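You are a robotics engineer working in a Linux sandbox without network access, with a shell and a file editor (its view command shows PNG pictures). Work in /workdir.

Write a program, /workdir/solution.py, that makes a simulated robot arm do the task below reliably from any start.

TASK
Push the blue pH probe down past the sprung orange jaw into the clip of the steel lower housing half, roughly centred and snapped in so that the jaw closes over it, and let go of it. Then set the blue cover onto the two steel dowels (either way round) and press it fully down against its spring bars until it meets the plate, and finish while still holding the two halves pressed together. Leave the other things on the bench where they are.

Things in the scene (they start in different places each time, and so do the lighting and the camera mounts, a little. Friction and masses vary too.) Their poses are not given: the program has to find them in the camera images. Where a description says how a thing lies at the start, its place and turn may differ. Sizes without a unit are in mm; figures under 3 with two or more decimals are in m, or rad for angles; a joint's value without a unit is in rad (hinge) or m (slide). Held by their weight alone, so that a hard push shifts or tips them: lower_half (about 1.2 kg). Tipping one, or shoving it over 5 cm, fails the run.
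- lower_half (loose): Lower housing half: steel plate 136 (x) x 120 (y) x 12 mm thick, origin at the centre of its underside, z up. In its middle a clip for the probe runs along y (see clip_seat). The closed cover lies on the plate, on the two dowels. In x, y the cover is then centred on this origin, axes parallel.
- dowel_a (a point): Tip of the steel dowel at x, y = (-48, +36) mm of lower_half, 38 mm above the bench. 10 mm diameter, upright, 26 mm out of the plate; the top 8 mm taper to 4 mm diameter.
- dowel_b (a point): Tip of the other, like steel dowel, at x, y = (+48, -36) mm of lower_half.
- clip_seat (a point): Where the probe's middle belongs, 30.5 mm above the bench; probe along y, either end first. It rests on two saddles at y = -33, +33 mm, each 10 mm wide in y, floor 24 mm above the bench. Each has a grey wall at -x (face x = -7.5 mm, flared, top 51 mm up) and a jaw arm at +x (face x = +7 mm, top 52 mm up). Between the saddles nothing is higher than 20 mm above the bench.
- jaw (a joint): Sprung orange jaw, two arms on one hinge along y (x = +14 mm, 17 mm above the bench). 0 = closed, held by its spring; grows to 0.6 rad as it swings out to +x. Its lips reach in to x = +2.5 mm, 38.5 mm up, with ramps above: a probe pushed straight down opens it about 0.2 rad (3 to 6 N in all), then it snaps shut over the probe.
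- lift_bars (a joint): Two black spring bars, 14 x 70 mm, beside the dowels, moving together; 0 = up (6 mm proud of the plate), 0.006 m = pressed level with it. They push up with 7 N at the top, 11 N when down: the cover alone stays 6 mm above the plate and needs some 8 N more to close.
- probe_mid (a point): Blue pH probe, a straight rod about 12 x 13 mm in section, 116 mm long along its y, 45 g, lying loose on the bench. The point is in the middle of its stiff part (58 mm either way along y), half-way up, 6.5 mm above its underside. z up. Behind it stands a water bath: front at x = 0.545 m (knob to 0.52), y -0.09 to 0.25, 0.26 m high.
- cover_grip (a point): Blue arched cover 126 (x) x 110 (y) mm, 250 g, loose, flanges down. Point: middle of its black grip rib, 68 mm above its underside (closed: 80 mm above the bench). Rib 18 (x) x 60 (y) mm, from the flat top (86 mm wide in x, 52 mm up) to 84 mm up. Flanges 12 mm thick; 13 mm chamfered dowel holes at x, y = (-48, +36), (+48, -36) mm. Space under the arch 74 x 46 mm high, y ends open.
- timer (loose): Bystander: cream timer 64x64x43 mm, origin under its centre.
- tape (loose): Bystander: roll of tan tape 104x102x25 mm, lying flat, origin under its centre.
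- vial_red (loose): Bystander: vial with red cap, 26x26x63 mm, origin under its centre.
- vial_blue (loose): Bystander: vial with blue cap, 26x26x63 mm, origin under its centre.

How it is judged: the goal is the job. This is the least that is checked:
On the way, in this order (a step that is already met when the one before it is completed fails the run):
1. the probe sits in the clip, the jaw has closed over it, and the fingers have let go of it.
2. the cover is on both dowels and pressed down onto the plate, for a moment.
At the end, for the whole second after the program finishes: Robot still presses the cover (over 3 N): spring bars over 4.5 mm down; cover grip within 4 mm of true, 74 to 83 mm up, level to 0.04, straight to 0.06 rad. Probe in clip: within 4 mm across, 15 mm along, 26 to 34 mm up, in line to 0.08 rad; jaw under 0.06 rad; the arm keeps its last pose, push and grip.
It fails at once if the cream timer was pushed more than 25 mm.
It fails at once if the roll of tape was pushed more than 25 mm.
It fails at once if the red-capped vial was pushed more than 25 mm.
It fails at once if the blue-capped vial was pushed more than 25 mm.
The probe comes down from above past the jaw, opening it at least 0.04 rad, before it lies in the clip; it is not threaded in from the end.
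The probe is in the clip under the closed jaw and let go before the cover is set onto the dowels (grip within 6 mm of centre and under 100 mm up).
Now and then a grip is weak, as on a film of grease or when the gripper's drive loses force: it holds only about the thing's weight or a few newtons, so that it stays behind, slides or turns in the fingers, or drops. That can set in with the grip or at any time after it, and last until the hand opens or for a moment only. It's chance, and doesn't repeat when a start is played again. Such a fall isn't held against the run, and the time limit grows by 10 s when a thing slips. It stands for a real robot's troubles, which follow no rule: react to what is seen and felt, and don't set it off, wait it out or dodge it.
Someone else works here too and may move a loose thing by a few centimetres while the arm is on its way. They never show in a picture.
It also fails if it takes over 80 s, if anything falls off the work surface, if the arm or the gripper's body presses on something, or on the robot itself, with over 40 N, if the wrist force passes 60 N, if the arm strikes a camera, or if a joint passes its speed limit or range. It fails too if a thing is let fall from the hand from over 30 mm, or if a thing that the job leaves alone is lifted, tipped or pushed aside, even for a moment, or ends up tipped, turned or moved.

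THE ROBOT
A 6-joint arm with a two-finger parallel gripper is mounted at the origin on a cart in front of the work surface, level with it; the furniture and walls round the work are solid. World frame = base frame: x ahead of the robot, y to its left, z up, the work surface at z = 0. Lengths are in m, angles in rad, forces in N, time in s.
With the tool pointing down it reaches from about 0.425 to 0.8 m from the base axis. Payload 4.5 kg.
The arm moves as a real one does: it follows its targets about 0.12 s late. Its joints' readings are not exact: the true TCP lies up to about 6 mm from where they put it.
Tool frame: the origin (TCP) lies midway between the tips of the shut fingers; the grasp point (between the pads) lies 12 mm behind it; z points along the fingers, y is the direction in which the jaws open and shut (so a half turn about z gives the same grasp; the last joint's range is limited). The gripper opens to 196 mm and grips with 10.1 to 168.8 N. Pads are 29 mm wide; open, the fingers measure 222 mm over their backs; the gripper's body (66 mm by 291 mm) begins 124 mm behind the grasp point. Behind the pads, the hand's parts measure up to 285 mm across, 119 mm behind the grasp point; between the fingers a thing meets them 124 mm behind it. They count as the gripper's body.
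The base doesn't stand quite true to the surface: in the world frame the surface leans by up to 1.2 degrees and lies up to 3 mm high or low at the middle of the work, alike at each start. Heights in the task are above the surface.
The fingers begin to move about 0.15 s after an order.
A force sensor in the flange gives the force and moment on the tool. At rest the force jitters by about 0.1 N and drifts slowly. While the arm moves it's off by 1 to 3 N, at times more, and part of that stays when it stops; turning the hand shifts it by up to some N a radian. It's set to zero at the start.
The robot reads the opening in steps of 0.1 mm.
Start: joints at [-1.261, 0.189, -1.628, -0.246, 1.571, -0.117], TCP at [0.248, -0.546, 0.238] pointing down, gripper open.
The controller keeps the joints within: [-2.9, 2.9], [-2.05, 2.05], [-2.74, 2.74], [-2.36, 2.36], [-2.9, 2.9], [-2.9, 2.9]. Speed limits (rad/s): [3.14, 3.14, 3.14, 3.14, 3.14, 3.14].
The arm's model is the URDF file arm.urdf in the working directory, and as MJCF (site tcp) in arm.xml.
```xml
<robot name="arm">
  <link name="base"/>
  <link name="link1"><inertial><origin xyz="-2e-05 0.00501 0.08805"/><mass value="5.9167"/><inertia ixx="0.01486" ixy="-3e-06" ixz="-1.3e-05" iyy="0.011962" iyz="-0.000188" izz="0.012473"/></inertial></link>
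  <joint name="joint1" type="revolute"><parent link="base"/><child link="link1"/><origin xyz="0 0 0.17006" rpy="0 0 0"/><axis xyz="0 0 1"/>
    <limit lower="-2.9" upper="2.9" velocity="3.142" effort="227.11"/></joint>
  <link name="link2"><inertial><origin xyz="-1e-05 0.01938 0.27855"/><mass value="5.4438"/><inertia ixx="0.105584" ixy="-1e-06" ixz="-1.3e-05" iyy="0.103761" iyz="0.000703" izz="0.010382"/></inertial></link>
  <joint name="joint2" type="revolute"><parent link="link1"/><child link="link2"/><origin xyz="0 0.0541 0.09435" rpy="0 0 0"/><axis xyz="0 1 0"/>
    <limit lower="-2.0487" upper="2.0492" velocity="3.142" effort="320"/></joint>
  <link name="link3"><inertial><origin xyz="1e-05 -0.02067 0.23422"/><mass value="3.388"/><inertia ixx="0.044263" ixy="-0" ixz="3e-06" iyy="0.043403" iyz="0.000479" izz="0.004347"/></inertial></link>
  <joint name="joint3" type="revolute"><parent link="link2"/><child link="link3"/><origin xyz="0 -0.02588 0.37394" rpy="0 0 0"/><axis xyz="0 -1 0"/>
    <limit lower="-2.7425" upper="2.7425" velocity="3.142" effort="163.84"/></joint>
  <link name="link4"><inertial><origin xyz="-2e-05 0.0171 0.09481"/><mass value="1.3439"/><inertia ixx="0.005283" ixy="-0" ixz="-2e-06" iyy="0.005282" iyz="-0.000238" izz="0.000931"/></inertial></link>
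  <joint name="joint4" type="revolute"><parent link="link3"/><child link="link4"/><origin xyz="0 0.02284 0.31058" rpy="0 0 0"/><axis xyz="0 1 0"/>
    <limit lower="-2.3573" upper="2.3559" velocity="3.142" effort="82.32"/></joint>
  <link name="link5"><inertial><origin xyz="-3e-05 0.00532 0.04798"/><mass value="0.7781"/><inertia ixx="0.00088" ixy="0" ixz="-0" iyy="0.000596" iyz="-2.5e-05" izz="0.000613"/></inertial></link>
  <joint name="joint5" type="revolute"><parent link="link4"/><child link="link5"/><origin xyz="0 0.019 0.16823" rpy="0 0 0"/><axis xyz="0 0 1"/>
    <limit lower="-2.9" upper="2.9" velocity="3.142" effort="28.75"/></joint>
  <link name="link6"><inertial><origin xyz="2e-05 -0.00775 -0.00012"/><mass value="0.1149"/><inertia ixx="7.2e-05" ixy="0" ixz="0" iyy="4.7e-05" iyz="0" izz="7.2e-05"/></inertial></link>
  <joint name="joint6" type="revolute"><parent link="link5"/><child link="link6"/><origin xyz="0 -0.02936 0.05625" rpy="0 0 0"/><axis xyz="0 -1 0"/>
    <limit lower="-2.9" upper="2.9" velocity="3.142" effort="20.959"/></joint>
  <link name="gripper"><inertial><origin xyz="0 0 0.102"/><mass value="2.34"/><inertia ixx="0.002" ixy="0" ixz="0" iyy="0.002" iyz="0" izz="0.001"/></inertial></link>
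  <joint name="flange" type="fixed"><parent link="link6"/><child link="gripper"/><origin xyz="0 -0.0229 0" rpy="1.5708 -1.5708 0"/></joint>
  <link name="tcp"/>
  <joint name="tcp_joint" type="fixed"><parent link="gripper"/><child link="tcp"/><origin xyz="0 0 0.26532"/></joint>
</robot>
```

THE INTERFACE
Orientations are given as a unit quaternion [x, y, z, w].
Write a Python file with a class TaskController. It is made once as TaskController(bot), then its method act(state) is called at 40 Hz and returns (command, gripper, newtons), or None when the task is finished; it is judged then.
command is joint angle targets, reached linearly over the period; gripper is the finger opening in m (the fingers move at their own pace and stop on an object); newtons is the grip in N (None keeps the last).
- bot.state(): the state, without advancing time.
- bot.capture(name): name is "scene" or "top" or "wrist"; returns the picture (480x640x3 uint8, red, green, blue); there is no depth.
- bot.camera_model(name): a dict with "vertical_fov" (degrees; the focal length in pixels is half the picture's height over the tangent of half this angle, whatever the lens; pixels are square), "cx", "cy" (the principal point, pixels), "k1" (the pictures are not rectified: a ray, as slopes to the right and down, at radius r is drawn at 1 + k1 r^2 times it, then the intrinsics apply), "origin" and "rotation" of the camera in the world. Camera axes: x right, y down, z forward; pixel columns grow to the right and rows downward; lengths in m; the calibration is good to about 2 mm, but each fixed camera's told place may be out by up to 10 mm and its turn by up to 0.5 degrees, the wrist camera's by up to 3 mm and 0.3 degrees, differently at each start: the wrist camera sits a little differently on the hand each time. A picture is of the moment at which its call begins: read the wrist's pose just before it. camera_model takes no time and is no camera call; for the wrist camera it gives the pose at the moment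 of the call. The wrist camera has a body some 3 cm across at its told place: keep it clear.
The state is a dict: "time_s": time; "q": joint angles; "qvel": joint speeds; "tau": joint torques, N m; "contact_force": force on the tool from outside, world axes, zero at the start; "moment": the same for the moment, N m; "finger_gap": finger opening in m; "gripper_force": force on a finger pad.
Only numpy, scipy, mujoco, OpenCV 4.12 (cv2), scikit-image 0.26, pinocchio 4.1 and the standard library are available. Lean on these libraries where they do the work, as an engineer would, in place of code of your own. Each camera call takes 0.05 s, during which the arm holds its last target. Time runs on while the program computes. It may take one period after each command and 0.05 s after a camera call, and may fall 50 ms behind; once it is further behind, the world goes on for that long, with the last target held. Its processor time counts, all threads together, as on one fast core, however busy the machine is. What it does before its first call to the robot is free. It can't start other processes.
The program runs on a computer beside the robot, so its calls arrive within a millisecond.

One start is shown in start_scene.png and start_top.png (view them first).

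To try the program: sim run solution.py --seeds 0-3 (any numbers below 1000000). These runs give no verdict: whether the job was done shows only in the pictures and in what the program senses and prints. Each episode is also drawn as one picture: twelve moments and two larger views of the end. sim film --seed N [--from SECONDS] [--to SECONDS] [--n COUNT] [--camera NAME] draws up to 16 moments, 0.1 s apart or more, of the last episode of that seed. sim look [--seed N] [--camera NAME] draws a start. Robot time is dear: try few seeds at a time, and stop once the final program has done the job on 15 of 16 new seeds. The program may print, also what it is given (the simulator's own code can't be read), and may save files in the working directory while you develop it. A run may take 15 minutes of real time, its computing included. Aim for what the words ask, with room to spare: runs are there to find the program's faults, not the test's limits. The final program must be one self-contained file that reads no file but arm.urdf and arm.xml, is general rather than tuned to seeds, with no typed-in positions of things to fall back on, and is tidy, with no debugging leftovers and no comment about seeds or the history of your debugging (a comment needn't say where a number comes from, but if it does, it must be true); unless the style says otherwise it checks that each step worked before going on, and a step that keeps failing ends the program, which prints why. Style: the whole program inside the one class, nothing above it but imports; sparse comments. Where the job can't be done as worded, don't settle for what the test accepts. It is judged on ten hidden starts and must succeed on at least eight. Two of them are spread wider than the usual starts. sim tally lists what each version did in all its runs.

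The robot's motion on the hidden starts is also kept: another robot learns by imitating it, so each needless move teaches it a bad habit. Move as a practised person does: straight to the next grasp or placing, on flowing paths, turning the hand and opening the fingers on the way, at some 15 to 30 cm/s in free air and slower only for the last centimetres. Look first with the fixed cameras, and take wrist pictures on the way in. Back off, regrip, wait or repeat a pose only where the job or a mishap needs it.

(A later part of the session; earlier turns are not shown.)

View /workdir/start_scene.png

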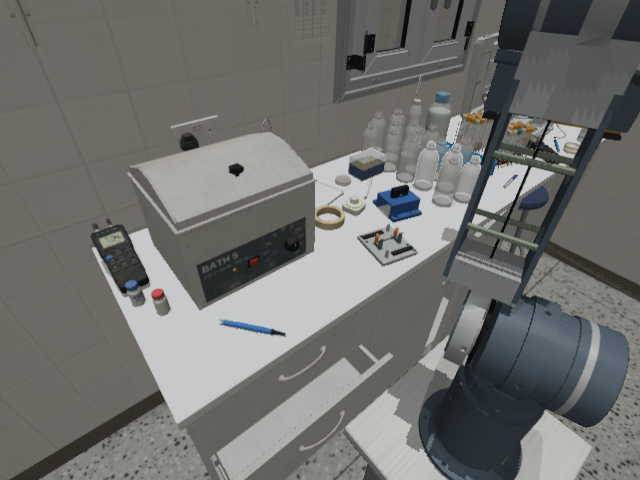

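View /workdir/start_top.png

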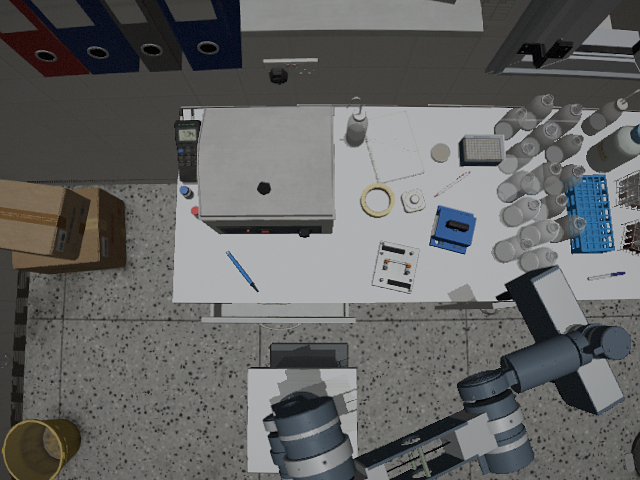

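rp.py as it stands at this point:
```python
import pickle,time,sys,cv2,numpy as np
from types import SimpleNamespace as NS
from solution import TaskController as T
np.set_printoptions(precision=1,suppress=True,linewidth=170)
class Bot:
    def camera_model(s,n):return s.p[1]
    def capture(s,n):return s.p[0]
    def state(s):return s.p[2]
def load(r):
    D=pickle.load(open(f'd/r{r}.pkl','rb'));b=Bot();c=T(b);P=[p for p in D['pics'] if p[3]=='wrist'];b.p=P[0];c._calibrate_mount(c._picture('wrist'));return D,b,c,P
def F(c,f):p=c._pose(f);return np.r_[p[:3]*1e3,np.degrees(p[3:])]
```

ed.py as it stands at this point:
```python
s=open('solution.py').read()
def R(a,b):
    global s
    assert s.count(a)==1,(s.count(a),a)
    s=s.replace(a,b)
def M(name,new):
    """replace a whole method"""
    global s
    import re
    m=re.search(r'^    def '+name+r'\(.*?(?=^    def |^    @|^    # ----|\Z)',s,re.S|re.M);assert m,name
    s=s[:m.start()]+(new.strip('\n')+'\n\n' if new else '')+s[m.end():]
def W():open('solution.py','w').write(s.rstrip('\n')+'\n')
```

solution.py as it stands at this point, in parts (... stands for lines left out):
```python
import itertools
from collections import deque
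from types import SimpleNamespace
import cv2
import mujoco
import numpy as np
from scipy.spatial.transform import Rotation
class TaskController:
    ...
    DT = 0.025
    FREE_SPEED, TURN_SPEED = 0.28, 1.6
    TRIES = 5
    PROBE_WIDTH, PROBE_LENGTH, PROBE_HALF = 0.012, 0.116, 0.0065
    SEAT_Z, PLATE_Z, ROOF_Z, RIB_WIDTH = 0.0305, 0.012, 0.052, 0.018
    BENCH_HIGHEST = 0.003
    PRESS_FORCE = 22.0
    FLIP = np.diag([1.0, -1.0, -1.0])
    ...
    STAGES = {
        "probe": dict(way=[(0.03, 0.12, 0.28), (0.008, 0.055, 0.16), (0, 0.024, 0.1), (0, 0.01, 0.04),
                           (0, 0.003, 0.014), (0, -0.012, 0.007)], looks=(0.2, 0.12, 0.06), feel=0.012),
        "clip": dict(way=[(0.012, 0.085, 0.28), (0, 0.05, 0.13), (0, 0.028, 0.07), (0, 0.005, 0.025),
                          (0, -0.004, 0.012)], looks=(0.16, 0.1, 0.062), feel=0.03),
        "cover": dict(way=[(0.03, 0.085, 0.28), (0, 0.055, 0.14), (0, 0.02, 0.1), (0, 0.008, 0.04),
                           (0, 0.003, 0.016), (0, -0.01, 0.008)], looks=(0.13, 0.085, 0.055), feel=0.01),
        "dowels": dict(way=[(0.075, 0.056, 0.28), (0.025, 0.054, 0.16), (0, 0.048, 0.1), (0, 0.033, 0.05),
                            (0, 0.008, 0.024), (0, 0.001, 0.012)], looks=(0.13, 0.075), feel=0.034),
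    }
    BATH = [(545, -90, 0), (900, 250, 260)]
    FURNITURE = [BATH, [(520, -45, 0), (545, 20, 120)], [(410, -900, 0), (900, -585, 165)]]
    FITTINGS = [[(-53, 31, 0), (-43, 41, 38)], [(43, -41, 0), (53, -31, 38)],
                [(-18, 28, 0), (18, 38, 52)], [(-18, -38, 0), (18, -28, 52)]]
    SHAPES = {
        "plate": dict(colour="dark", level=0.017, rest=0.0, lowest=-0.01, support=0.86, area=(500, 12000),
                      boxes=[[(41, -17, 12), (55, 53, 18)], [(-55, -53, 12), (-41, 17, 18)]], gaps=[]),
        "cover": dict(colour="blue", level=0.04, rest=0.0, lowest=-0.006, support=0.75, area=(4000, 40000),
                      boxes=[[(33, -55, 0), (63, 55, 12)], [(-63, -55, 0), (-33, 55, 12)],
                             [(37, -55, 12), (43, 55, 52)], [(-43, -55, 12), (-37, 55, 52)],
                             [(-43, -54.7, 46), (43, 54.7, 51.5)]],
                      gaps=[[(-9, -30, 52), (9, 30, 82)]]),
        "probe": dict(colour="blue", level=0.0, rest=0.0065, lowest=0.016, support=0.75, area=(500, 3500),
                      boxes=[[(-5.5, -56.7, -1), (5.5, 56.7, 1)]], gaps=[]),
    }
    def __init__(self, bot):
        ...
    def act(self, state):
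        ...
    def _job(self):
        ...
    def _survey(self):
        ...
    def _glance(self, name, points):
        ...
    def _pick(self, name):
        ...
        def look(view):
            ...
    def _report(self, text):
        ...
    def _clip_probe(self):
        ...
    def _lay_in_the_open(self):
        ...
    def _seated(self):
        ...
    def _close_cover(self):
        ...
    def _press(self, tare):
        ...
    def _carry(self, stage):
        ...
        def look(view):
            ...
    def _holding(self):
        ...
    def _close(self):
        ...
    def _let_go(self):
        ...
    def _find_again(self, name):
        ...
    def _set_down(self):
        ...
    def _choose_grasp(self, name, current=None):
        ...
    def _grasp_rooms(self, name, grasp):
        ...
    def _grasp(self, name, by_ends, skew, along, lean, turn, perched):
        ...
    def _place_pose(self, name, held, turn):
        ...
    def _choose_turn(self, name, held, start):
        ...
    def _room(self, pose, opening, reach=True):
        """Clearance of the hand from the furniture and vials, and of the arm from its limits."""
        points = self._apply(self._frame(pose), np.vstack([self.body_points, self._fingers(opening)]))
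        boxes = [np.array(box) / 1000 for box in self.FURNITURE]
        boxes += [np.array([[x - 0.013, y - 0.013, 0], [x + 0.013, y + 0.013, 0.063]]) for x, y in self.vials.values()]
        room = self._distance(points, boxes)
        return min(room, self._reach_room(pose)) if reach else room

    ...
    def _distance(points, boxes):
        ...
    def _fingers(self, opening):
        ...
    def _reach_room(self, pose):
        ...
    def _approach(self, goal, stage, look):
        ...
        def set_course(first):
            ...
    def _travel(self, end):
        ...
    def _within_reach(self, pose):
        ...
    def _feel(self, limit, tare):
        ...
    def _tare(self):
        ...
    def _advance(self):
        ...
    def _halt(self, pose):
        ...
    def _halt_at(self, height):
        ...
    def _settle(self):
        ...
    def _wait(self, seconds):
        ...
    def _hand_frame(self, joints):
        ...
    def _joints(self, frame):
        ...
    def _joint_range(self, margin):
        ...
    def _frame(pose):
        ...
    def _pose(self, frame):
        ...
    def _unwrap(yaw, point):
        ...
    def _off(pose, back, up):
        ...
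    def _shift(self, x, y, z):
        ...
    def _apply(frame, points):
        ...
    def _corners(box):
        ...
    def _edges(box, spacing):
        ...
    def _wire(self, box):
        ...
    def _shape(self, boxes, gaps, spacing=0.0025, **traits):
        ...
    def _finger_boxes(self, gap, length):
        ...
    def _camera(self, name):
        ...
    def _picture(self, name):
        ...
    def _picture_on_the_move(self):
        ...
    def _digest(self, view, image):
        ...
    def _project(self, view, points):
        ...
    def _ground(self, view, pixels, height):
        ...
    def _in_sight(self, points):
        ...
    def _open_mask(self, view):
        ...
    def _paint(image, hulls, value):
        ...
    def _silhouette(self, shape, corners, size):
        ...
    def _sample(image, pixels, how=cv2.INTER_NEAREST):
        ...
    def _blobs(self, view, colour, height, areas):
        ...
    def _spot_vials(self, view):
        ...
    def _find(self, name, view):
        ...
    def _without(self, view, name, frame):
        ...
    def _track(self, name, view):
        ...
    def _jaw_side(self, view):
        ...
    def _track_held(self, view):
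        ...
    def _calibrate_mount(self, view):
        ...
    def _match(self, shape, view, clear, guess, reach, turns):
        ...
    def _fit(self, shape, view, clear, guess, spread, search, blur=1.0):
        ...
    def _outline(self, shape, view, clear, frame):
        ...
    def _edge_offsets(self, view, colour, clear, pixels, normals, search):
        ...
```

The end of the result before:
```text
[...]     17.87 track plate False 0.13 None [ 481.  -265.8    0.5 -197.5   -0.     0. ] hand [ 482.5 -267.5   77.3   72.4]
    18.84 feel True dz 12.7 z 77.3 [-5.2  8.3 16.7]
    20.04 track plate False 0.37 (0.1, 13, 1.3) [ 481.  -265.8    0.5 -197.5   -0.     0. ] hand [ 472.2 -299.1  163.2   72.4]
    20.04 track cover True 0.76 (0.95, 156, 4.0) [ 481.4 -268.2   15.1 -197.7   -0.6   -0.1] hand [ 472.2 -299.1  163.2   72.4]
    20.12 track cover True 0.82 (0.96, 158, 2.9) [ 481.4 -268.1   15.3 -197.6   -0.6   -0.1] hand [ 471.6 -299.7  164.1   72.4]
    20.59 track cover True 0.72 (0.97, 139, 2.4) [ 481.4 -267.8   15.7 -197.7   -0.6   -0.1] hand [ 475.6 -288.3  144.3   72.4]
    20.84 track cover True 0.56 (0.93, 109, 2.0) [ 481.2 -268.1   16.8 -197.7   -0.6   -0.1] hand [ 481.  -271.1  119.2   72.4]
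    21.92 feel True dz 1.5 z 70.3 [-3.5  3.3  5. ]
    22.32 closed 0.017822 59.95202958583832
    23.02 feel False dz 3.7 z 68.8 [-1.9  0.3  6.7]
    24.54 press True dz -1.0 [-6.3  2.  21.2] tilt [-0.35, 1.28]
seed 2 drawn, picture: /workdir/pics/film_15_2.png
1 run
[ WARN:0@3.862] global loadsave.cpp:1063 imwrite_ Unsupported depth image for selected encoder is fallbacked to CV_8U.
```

```bash
cd /workdir; cat > t10.py <<'E'
from rp import *
D,b,c,P=load(9);c.held=NS();c.opening=.086
c._halt(np.array([.4374,.1947,.005,-.02,0,0]));o=c._room
def room(p,op,reach=True):
    r=o(p,op,reach);L.append(round(r*1e3));return r
c._room=room;L=[]
t=time.process_time();r=c._travel(np.array([.469,-.263,.108,-.31,0,0]));print(np.array(L).reshape(-1,13),time.process_time()-t)
E
python t10.py
```

```text
[[65 61 56 51 46 40 35 30 25 20 15 10 10]
 [65 61 56 51 46 40 35 30 25 20 15 10 10]
 [65 66 67 67 68 69 68 66 63 58 37 14 10]
 [66 61 56 51 46 46 46 46 46 44 39 28 10]
 [66 61 56 51 46 46 46 46 46 44 39 28 10]
 [73 77 77 76 74 71 68 66 63 58 39 28 10]
 [66 61 56 51 46 41 41 41 41 41 41 41 41]] 0.010574319999999915
```

```bash
cd /workdir; python - <<'E'
from ed import *
M('_travel','''
    def _travel(self, end):
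        """Route to `end`: up, across and round the bath, as low and direct as there is room for."""
        start, best = self.lead, None
        if np.linalg.norm(end[:2] - start[:2]) < 0.06 and abs(end[3] - start[3]) < 0.4:
            return [(np.r_[start[:2], max(start[2], end[2] - 0.006), start[3:]], 0.2), (end, 0.15)]
        opening = max(self.opening, 0.11 if self.held else 0.0)
        shares = np.linspace(0, 1, 17)[1:-1]
        bulge = 1 - (2 * shares - 1) ** 4
        for bow, arch, ends in ((0, 0, 0), (0.03, 0, 0), (0, 0.175, 0), (0.06, 0, 0), (0.04, 0.175, 0),
                                (0, 0, 0.17), (0.06, 0, 0.17), (0.12, 0, 0.17)):
            first = np.r_[start[:2], max(start[2], min(end[2], 0.12) - 0.012, ends), start[3:]]
            last = np.r_[end[:2], max(end[2], ends), end[3:]]
            poses = first + np.outer(shares, last - first)
            poses[:, 0] -= np.clip(poses[:, 0] - 0.4, 0, bow * bulge)
            poses[:, 2] += np.maximum(0, arch - poses[:, 2]) * bulge
            poses = [self._within_reach(pose) for pose in poses]
            room = min(self._room(pose, opening, reach=False) for pose in poses)
            if best is None or room > best[0] + 0.003:
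                best = room, [first, *poses, last, end]
            if room > 0.02:
                break
        return [(pose, 0.22 if i == 0 else self.FREE_SPEED) for i, pose in enumerate(best[1])]
''')
R('''        set_course(0)
        while looks''','''        if np.linalg.norm(self.target[:3] - goal[:3]) < looks[-1] + 0.015:
            self.route = self._travel(self._off(goal, *way[0][:2]))
            yield from self._settle()
        set_course(0)
        while looks''')
W()
E
cat > mc.py <<'E'
import sys,time,numpy as np
from types import SimpleNamespace as NS
from collections import deque
from solution import TaskController as T
np.set_printoptions(precision=0,suppress=True,linewidth=170)
class C(T):
    def _survey(s):
        s.things={k:s._shift(*(s.err),0)@v for k,v in s.true0.items()}
    def _picture(s,n):return None
    def _in_sight(s,p):return False
    def _spot_vials(s,v):pass
    def _track_held(s,v):pass
    def _jaw_side(s,v):return 1
    def _track(s,n,v):s.things[n]=s.true[n].copy();return True
    def _find(s,n,v):s.things[n]=s.true[n].copy();return True
    def _feel(s,l,t):
        z=s.goal[2] if l!=5 else .004
        while s.hand[2,3]>z+.0012 and (s.route or s.moving):yield
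        return True
    def _press(s,t):
        yield;return True
    def _let_go(s):
        if s.held:s.true[s.held.name]=s.hand@s.held.frame
        yield from super()._let_go()
    def _report(s,t):s.rep.append(t)
def run(i):
    rng=np.random.default_rng(i);c=C(None);c.rep=[]
    while 1:
        x,y,a=rng.uniform(.38,.55),rng.uniform(-.04,.33),rng.uniform(-1.57,1.57)
        e=np.array([x,y])+np.outer(np.linspace(-.06,.06,9),[np.cos(a),np.sin(a)])
        if np.hypot(x,y)>.415 and not((e[:,0]>.53)&(e[:,1]<.265)).any() and not((e[:,0]>.505)&(e[:,1]<.03)).any():break
    while 1:
        pl=[rng.uniform(.41,.52),rng.uniform(-.35,-.16),0,rng.uniform(-.5,.4),0,0];cv=[rng.uniform(.41,.62),rng.uniform(-.52,-.3),0,rng.uniform(-1.57,1.57),0,0]
        if np.hypot(pl[0]-cv[0],pl[1]-cv[1])>.16 and (pl[0]<.485 or pl[1]<-.19):break
    c.true={'probe':c._frame([x,y,.0095,a-np.pi/2,0,0]),'plate':c._frame(pl),'cover':c._frame(cv)};c.err=rng.normal(0,.008,2)
    c.true0=dict(c.true);c.true0['probe']=c._shift(*(rng.normal(0,.02,2)*(rng.random()<.5)),0)@c.true['probe']
    q=np.array([-1.261,0.189,-1.628,-0.246,1.571,-0.117]);Q=deque([q]*2,2);gap=.196;t=0;worst=(9,0);dev=0;cpu=0;vq=0;zmax=0
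    while t<80:
        w=c.grasp.width if hasattr(c,'grasp') and (c.held or c.opening<c.grasp.width) else 0
        t0=time.process_time();r=c.act(dict(time_s=t,q=q,contact_force=np.zeros(3),moment=np.zeros(3),finger_gap=gap,gripper_force=99));cpu=max(cpu,time.process_time()-t0)
        if r is None:break
        Q.append(r[0]);dq=(Q[0]-q)*.27;q=q+dq;vq=max(vq,np.abs(dq).max()*40);gap+=np.clip(max(r[1],w)-gap,-.005,.005);t+=.025
        H=c._hand_frame(q);room=c._room(c._pose(H),gap,False)
        if c.held:room=min(room,.005+c._distance(c._apply(H@c.held.frame,c.shapes[c.held.name].corners.reshape(-1,3)),np.array(c.FURNITURE)/1000))
        worst=min(worst,(room,t));dev=max(dev,np.linalg.norm(c._hand_frame(r[0])[:3,3]-c.target[:3]))
        if c.held:zmax=max(zmax,H[2,3])
    bad=worst[0]<.006 or dev>.004 or c.rep or vq>2.6 or t>27
    if bad:print(i,f'probe {x:.3f} {y:.3f} {np.degrees(a):.0f} plate',np.array(pl[:2])*1e3,round(np.degrees(pl[3])),f'room {worst[0]*1e3:.0f}@{worst[1]:.1f} dev {dev*1e3:.0f} vq {vq:.1f} T {t:.1f}',c.rep,file=sys.stderr)
    return t,cpu,worst[0],zmax
if __name__=='__main__':
    from multiprocessing import Pool
    R=np.array(Pool(4).map(run,range(int(sys.argv[1]))));np.set_printoptions(precision=3);print(np.percentile(R,[0,10,50,90,100],axis=0),file=sys.stderr)
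E
time OMP_NUM_THREADS=1 python mc.py 300 | sort | uniq -c
```

```text
    300 Probe clipped in, cover pressed down.
57 probe 0.496 0.133 61 plate [ 447. -314.] -4 room 3@5.1 dev 0 vq 1.9 T 15.9 []
1 probe 0.467 0.312 -64 plate [ 441. -258.] 22 room 17@6.6 dev 6 vq 2.4 T 16.9 []
20 probe 0.428 0.131 -68 plate [ 459. -228.] -15 room 9@5.4 dev 8 vq 2.6 T 15.8 []
58 probe 0.433 0.286 -46 plate [ 433. -189.] -21 room 27@3.0 dev 6 vq 2.4 T 17.0 []
2 probe 0.424 0.070 57 plate [ 420. -236.] 9 room -1@12.0 dev 0 vq 1.9 T 15.5 []
4 probe 0.394 0.185 -22 plate [ 430. -234.] 8 room 25@6.5 dev 6 vq 2.4 T 16.0 []
61 probe 0.444 0.246 31 plate [ 461. -335.] 15 room 2@13.8 dev 0 vq 2.1 T 17.8 []
5 probe 0.429 -0.020 -21 plate [ 455. -341.] -26 room 31@4.6 dev 5 vq 2.4 T 14.5 []
23 probe 0.498 0.197 -67 plate [ 423. -226.] 15 room 3@5.3 dev 9 vq 2.7 T 18.1 []
6 probe 0.471 0.087 -24 plate [ 451. -162.] 4 room 21@5.2 dev 8 vq 2.7 T 16.9 []
24 probe 0.436 0.110 13 plate [ 466. -243.] 1 room 6@12.8 dev 1 vq 2.1 T 17.0 []
25 probe 0.443 -0.039 -55 plate [ 519. -200.] -22 room 17@5.6 dev 6 vq 2.6 T 15.0 []
65 probe 0.388 0.152 -23 plate [ 435. -171.] 2 room -1@12.4 dev 10 vq 2.7 T 16.1 []
66 probe 0.486 0.135 63 plate [ 421. -267.] -5 room 6@5.6 dev 0 vq 2.0 T 16.0 []
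10 probe 0.405 0.150 -66 plate [ 486. -190.] -7 room 7@5.5 dev 8 vq 2.7 T 15.5 []
28 probe 0.525 0.287 48 plate [ 414. -340.] -12 room -8@3.7 dev 0 vq 1.4 T 18.1 []
49 probe 0.442 0.179 -19 plate [ 422. -180.] 4 room 19@6.5 dev 9 vq 2.7 T 16.4 []
50 probe 0.514 0.268 9 plate [ 439. -163.] -8 room 6@6.2 dev 1 vq 2.2 T 17.0 []
13 probe 0.527 0.276 56 plate [ 439. -335.] 20 room -5@13.4 dev 2 vq 2.2 T 17.6 []
70 probe 0.445 0.228 -32 plate [ 516. -209.] -5 room -13@13.6 dev 3 vq 2.2 T 18.1 []
51 probe 0.418 0.251 -51 plate [ 427. -208.] -8 room 28@6.2 dev 8 vq 2.6 T 17.0 []
32 probe 0.407 0.172 -22 plate [ 446. -220.] 21 room 20@6.4 dev 9 vq 2.7 T 17.3 []
52 probe 0.448 -0.034 -46 plate [ 417. -257.] -8 room 18@5.0 dev 7 vq 2.7 T 15.4 []
72 probe 0.399 0.225 -34 plate [ 417. -260.] -3 room 19@12.3 dev 6 vq 2.4 T 16.4 []
73 probe 0.464 0.072 -42 plate [ 518. -308.] -27 room -7@5.8 dev 2 vq 2.2 T 15.9 []
54 probe 0.418 0.152 -76 plate [ 474. -334.] -5 room 8@5.6 dev 5 vq 2.4 T 16.9 []
16 probe 0.476 0.119 -73 plate [ 448. -232.] -28 room 19@3.3 dev 5 vq 2.3 T 15.1 []
17 probe 0.443 0.040 -21 plate [ 457. -234.] 9 room 19@5.6 dev 7 vq 2.6 T 17.3 []
56 probe 0.424 -0.029 17 plate [ 441. -214.] -12 room 21@10.1 dev 10 vq 2.7 T 14.2 []
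75 probe 0.416 0.017 30 plate [ 411. -271.] 14 room 19@11.1 dev 5 vq 2.4 T 15.6 []
18 probe 0.448 0.225 -39 plate [ 419. -166.] 0 room 29@2.9 dev 10 vq 2.7 T 16.2 []
95 probe 0.472 0.298 -49 plate [ 413. -334.] 19 room 15@6.0 dev 7 vq 2.5 T 16.7 []
76 probe 0.517 0.325 33 plate [ 410. -344.] -17 room 11@5.8 dev 4 vq 2.5 T 18.4 []
37 probe 0.500 0.205 -78 plate [ 487. -289.] -5 room 1@13.7 dev 0 vq 2.1 T 17.2 []
77 probe 0.437 0.078 -20 plate [ 424. -282.] 16 room 25@5.2 dev 9 vq 2.7 T 15.5 []
96 probe 0.463 0.157 33 plate [ 420. -167.] 18 room -3@14.6 dev 4 vq 2.4 T 16.9 []
115 probe 0.486 0.112 -51 plate [ 458. -321.] -19 room -7@6.1 dev 1 vq 2.1 T 15.4 []
97 probe 0.497 0.309 -60 plate [ 455. -190.] -26 room -11@13.9 dev 6 vq 2.4 T 17.8 []
133 probe 0.478 0.181 -47 plate [ 422. -226.] 18 room 18@5.6 dev 8 vq 2.6 T 16.2 []
116 probe 0.409 0.284 82 plate [ 440. -170.] 4 room 14@13.9 dev 9 vq 2.7 T 18.1 []
98 probe 0.429 -0.008 -27 plate [ 437. -275.] -7 room 19@4.9 dev 7 vq 2.6 T 14.8 []
134 probe 0.439 0.183 -26 plate [ 414. -288.] 11 room 32@5.6 dev 5 vq 2.4 T 15.6 []
117 probe 0.441 0.150 -36 plate [ 410. -183.] 18 room 10@5.6 dev 7 vq 2.7 T 15.8 []
80 probe 0.481 0.177 -50 plate [ 482. -208.] -22 room 10@5.8 dev 7 vq 2.5 T 15.8 []
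118 probe 0.538 0.307 -40 plate [ 477. -254.] 2 room -14@3.4 dev 2 vq 2.3 T 18.7 []
101 probe 0.481 0.069 76 plate [ 482. -284.] -2 room -1@11.9 dev 0 vq 1.7 T 15.2 []
119 probe 0.404 0.240 -86 plate [ 472. -347.] 0 room -5@3.2 dev 2 vq 2.3 T 18.2 []
103 probe 0.433 0.043 -57 plate [ 422. -302.] -26 room 37@5.3 dev 5 vq 2.4 T 15.1 []
138 probe 0.540 0.280 17 plate [ 432. -285.] 0 room 2@7.1 dev 2 vq 2.1 T 18.2 []
104 probe 0.462 0.095 -42 plate [ 506. -205.] -9 room 12@5.3 dev 9 vq 2.7 T 14.8 []
139 probe 0.451 0.174 -64 plate [ 418. -170.] -24 room 16@5.7 dev 9 vq 2.7 T 16.3 []
122 probe 0.416 0.264 1 plate [ 495. -336.] 18 room 1@13.5 dev 0 vq 2.0 T 16.7 []
106 probe 0.459 0.317 -65 plate [ 467. -219.] -26 room 18@6.7 dev 4 vq 2.3 T 16.7 []
142 probe 0.419 0.054 -27 plate [ 440. -191.] -25 room 30@5.1 dev 9 vq 2.7 T 15.7 []
144 probe 0.411 0.271 -69 plate [ 482. -182.] 9 room 5@13.6 dev 8 vq 2.6 T 17.2 []
127 probe 0.388 0.299 -58 plate [ 450. -184.] -24 room 29@9.8 dev 7 vq 2.4 T 16.1 []
128 probe 0.536 0.272 2 plate [ 455. -185.] -11 room -11@7.3 dev 0 vq 2.0 T 17.7 []
146 probe 0.438 0.295 -61 plate [ 447. -199.] -6 room 3@13.5 dev 8 vq 2.6 T 17.3 []
147 probe 0.474 0.247 -39 plate [ 421. -218.] -8 room 16@5.8 dev 7 vq 2.5 T 16.2 []
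131 probe 0.392 0.308 -72 plate [ 421. -233.] 5 room -5@13.8 dev 9 vq 2.6 T 17.8 []
132 probe 0.404 0.258 44 plate [ 432. -206.] -18 room -12@13.3 dev 1 vq 2.1 T 17.3 []
173 probe 0.392 0.147 -40 plate [ 464. -286.] 4 room 19@12.3 dev 8 vq 2.6 T 16.8 []
154 probe 0.479 0.204 -53 plate [ 432. -178.] -25 room 11@6.6 dev 8 vq 2.6 T 16.2 []
209 probe 0.428 0.176 34 plate [ 411. -324.] 10 room 21@6.0 dev 4 vq 2.5 T 16.5 []
174 probe 0.390 0.156 -14 plate [ 427. -161.] -27 room 41@6.3 dev 6 vq 2.4 T 16.2 []
211 probe 0.456 0.100 -52 plate [ 481. -288.] 23 room 5@5.9 dev 9 vq 2.6 T 16.1 []
193 probe 0.466 0.053 37 plate [ 472. -178.] -28 room 18@5.2 dev 5 vq 2.4 T 15.6 []
176 probe 0.475 0.200 77 plate [ 414. -302.] 4 room 17@5.5 dev 7 vq 2.5 T 15.8 []
212 probe 0.507 0.263 89 plate [ 475. -245.] -20 room -5@4.8 dev 2 vq 2.3 T 19.6 []
158 probe 0.481 0.235 87 plate [ 448. -162.] -21 room 10@6.1 dev 5 vq 2.8 T 17.3 []
195 probe 0.431 0.184 -59 plate [ 428. -227.] 1 room 15@5.6 dev 9 vq 2.7 T 16.4 []
179 probe 0.402 0.232 -64 plate [ 445. -183.] -8 room 19@12.4 dev 9 vq 2.7 T 16.5 []
196 probe 0.544 0.304 59 plate [ 477. -225.] 13 room -12@4.0 dev 0 vq 2.1 T 19.9 []
160 probe 0.474 0.178 -26 plate [ 481. -230.] -10 room 13@12.7 dev 6 vq 2.4 T 16.2 []
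180 probe 0.415 0.026 5 plate [ 443. -167.] 16 room -5@13.7 dev 6 vq 2.7 T 16.0 []
161 probe 0.460 0.228 -47 plate [ 439. -238.] -20 room 14@6.0 dev 6 vq 2.4 T 16.7 []
163 probe 0.443 -0.009 1 plate [ 508. -219.] 18 room 11@5.5 dev 6 vq 2.6 T 14.9 []
182 probe 0.408 0.078 -4 plate [ 443. -200.] -14 room 19@11.7 dev 7 vq 2.5 T 16.4 []
217 probe 0.492 0.086 73 plate [ 505. -208.] -28 room -2@9.0 dev 2 vq 2.3 T 16.1 []
201 probe 0.406 0.161 70 plate [ 515. -254.] 0 room -13@13.8 dev 0 vq 1.9 T 18.3 []
186 probe 0.473 0.195 67 plate [ 489. -234.] 21 room 21@5.5 dev 5 vq 2.4 T 15.6 []
187 probe 0.423 0.090 1 plate [ 443. -188.] 1 room 31@5.9 dev 9 vq 2.7 T 15.7 []
220 probe 0.480 0.321 63 plate [ 428. -291.] -15 room -11@3.4 dev 3 vq 2.4 T 18.7 []
205 probe 0.412 0.115 -66 plate [ 460. -187.] 18 room 9@5.4 dev 6 vq 2.6 T 16.1 []
170 probe 0.514 0.315 65 plate [ 516. -315.] 22 room -1@3.8 dev 0 vq 2.1 T 20.6 []
228 probe 0.428 0.237 -33 plate [ 454. -167.] -23 room 23@6.9 dev 6 vq 2.4 T 16.4 []
247 probe 0.478 0.118 -31 plate [ 466. -206.] -28 room -2@6.0 dev 7 vq 2.5 T 15.3 []
223 probe 0.433 0.218 -53 plate [ 454. -227.] -12 room -1@12.9 dev 6 vq 2.4 T 16.7 []
229 probe 0.431 0.190 -20 plate [ 475. -171.] 20 room -6@15.0 dev 7 vq 2.5 T 17.2 []
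206 probe 0.527 0.104 89 plate [ 445. -181.] -23 room -0@4.6 dev 2 vq 2.1 T 16.6 []
224 probe 0.472 0.054 21 plate [ 421. -211.] 17 room 22@5.4 dev 8 vq 2.6 T 17.0 []
249 probe 0.541 0.324 79 plate [ 414. -186.] 18 room -12@3.9 dev 0 vq 1.5 T 18.1 []
225 probe 0.482 0.120 90 plate [ 512. -243.] -26 room 5@7.6 dev 2 vq 2.3 T 16.4 []
208 probe 0.473 0.303 52 plate [ 420. -232.] -27 room 24@3.4 dev 4 vq 2.3 T 17.8 []
250 probe 0.415 0.202 -76 plate [ 415. -269.] 10 room 13@5.9 dev 9 vq 2.7 T 17.4 []
232 probe 0.426 0.095 -40 plate [ 448. -280.] -2 room 19@12.1 dev 8 vq 2.6 T 16.7 []
226 probe 0.494 0.220 81 plate [ 501. -234.] -23 room -3@14.0 dev 0 vq 1.8 T 17.9 []
251 probe 0.474 0.288 -51 plate [ 451. -235.] -16 room 7@7.2 dev 4 vq 2.3 T 17.0 []
233 probe 0.396 0.174 -70 plate [ 464. -183.] 14 room 19@5.6 dev 7 vq 2.6 T 16.3 []
227 probe 0.464 0.141 -59 plate [ 430. -278.] 18 room 6@5.6 dev 9 vq 2.7 T 15.5 []
234 probe 0.431 0.146 47 plate [ 429. -233.] 16 room 1@13.2 dev 0 vq 2.1 T 17.3 []
235 probe 0.465 -0.014 -78 plate [ 421. -180.] -11 room 1@2.5 dev 3 vq 2.4 T 16.3 []
286 probe 0.453 0.246 -75 plate [ 442. -230.] 16 room 13@6.3 dev 6 vq 2.5 T 18.9 []
269 probe 0.433 0.125 -47 plate [ 447. -170.] -19 room 28@6.0 dev 10 vq 2.7 T 14.9 []
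255 probe 0.403 0.309 -52 plate [ 476. -231.] 7 room 16@7.4 dev 5 vq 2.4 T 16.7 []
237 probe 0.461 -0.009 -53 plate [ 497. -193.] -24 room 1@5.4 dev 7 vq 2.7 T 15.1 []
270 probe 0.446 0.270 -3 plate [ 440. -324.] -20 room 19@12.6 dev 6 vq 2.4 T 16.5 []
271 probe 0.513 0.273 18 plate [ 466. -223.] -3 room -0@6.2 dev 0 vq 2.0 T 17.0 []
239 probe 0.450 0.290 -45 plate [ 414. -227.] -6 room 19@13.0 dev 5 vq 2.4 T 17.3 []
257 probe 0.507 0.273 9 plate [ 415. -272.] -6 room 3@6.2 dev 4 vq 2.4 T 17.4 []
290 probe 0.447 0.034 -28 plate [ 424. -243.] -2 room 14@5.0 dev 9 vq 2.7 T 15.9 []
274 probe 0.388 0.224 -77 plate [ 467. -170.] 14 room 13@9.6 dev 7 vq 2.6 T 18.2 []
259 probe 0.493 0.075 62 plate [ 423. -224.] -1 room 6@4.8 dev 5 vq 2.4 T 14.9 []
260 probe 0.395 0.157 -77 plate [ 465. -242.] -26 room 6@5.8 dev 4 vq 2.4 T 17.7 []
292 probe 0.502 0.186 -63 plate [ 463. -198.] -23 room -11@13.3 dev 9 vq 2.7 T 17.2 []
293 probe 0.420 0.301 74 plate [ 443. -182.] 9 room 1@3.4 dev 0 vq 1.4 T 17.3 []
277 probe 0.467 0.050 -11 plate [ 414. -237.] 0 room 5@5.4 dev 10 vq 2.7 T 15.1 []
262 probe 0.515 0.285 -82 plate [ 447. -237.] -6 room -7@3.8 dev 0 vq 2.1 T 18.9 []
295 probe 0.454 0.251 -50 plate [ 439. -315.] 17 room 19@12.8 dev 4 vq 2.4 T 16.8 []
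264 probe 0.444 0.136 -28 plate [ 465. -236.] -11 room 16@5.3 dev 5 vq 2.4 T 16.0 []
296 probe 0.403 0.117 -22 plate [ 495. -234.] -15 room 24@6.2 dev 5 vq 2.4 T 15.6 []
279 probe 0.389 0.276 -72 plate [ 429. -314.] -12 room -10@13.7 dev 1 vq 2.2 T 17.0 []
281 probe 0.456 0.295 -49 plate [ 463. -282.] 7 room -1@13.6 dev 4 vq 2.3 T 17.1 []
299 probe 0.501 0.102 -85 plate [ 489. -229.] -3 room 5@3.8 dev 0 vq 1.8 T 15.8 []
[[14.225  0.004 -0.014  0.119]
 [15.075  0.005 -0.001  0.12 ]
 [16.375  0.014  0.015  0.12 ]
 [18.028  0.04   0.027  0.175]
 [20.575  0.091  0.049  0.175]]

real	0m20.504s
user	1m17.483s
sys	0m0.358s
```

```bash
cd /workdir; python - <<'E'
from ed import *
R('''        points = self._apply(self._frame(pose), np.vstack([self.body_points, self._fingers(opening)]))
''','''        parts = [self.body_points, self._fingers(opening)]
        if self.held and not reach:
            parts.append(self._apply(self.held.frame, self.shapes[self.held.name].edges[::6, 0]))
        points = self._apply(self._frame(pose), np.vstack(parts))
''')
R("opening = max(self.opening, 0.11 if self.held else 0.0)","opening = self.grasp.width if self.held else self.opening")
W()
m=open('mc.py').read()
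m=m.replace("""        if c.held:room=min(room,.005+c._distance(c._apply(H@c.held.frame,c.shapes[c.held.name].corners.reshape(-1,3)),np.array(c.FURNITURE)/1000))
        worst=min(worst,(room,t))""","""        if room<worst[0]:
            parts={'body':c.body_points[:250],'upper':c.body_points[250:],'fing':c._fingers(gap)}
            if c.held:parts['held']=c._apply(c.held.frame,c.shapes[c.held.name].edges[:,0])
            who=min((c._distance(c._apply(H,p),[np.array(b)/1000]),k,j) for k,p in parts.items() for j,b in enumerate(c.FURNITURE))[1:]
            worst=(room,t,who,c.held and c.held.name,c._pose(H)*[1e3,1e3,1e3,57,57,57],getattr(c,'goal',np.zeros(6))*[1e3,1e3,1e3,57,57,57],round(getattr(c,'grasp',NS(room=0)).room*1e3))
        pass""")
m=m.replace("worst[0]<.006 or dev>.004 or c.rep or vq>2.6 or t>27","worst[0]<.004 or dev>.013 or c.rep or t>27").replace("T {t:.1f}',c.rep","',*worst[2:],c.rep").replace(" dev {dev*1e3:.0f} vq {vq:.1f} "," dev {dev*1e3:.0f}")
m=m.replace("if np.hypot(pl[0]-cv[0],pl[1]-cv[1])>.16 and","if cv[1]>-.50 and np.hypot(pl[0]-cv[0],pl[1]-cv[1])>.16 and")
m=m.replace("    c.true={'probe':c._frame([x,y,.0095,a-np.pi/2,0,0])","    c.true={'probe':c._frame([x,y,.0095,a-np.pi/2,0,0])")
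open('mc.py','w').write(m)
E
time OMP_NUM_THREADS=1 python mc.py 300 | sort | uniq -c
```

```text
multiprocessing.pool.RemoteTraceback: 
"""
Traceback (most recent call last):
  File "/workdir/mc.py", line 47, in run
    who=min((c._distance(c._apply(H,p),[np.array(b)/1000]),k,j) for k,p in parts.items() for j,b in enumerate(c.FURNITURE))[1:]
        ~~~^^^^^^^^^^^^^^^^^^^^^^^^^^^^^^^^^^^^^^^^^^^^^^^^^^^^^^^^^^^^^^^^^^^^^^^^^^^^^^^^^^^^^^^^^^^^^^^^^^^^^^^^^^^^^^^^
  File "/workdir/mc.py", line 47, in <genexpr>
    who=min((c._distance(c._apply(H,p),[np.array(b)/1000]),k,j) for k,p in parts.items() for j,b in enumerate(c.FURNITURE))[1:]
             ~~~~~~~~~~~^^^^^^^^^^^^^^^^^^^^^^^^^^^^^^^^^^
  File "/workdir/solution.py", line 437, in _distance
    return min(np.maximum(low[:, None] - points, points - high[:, None]).max(0).min() for low, high in boxes)
  File "/workdir/solution.py", line 437, in <genexpr>
    return min(np.maximum(low[:, None] - points, points - high[:, None]).max(0).min() for low, high in boxes)
               ~~~~~~~~~~~~~~~~~~~~~~~~~~~~~~~~~~~~~~~~~~~~~~~~~~~~~~~~~~~~~~~~~~~~^^
ValueError: zero-size array to reduction operation minimum which has no identity
"""

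The above exception was the direct cause of the following exception:

Traceback (most recent call last):
  File "/workdir/mc.py", line 56, in <module>
    R=np.array(Pool(4).map(run,range(int(sys.argv[1]))));np.set_printoptions(precision=3);print(np.percentile(R,[0,10,50,90,100],axis=0),file=sys.stderr)
               ~~~~~~~~~~~^^^^^^^^^^^^^^^^^^^^^^^^^^^^^
ValueError: zero-size array to reduction operation minimum which has no identity

real	0m0.842s
user	0m1.100s
sys	0m0.171s
```

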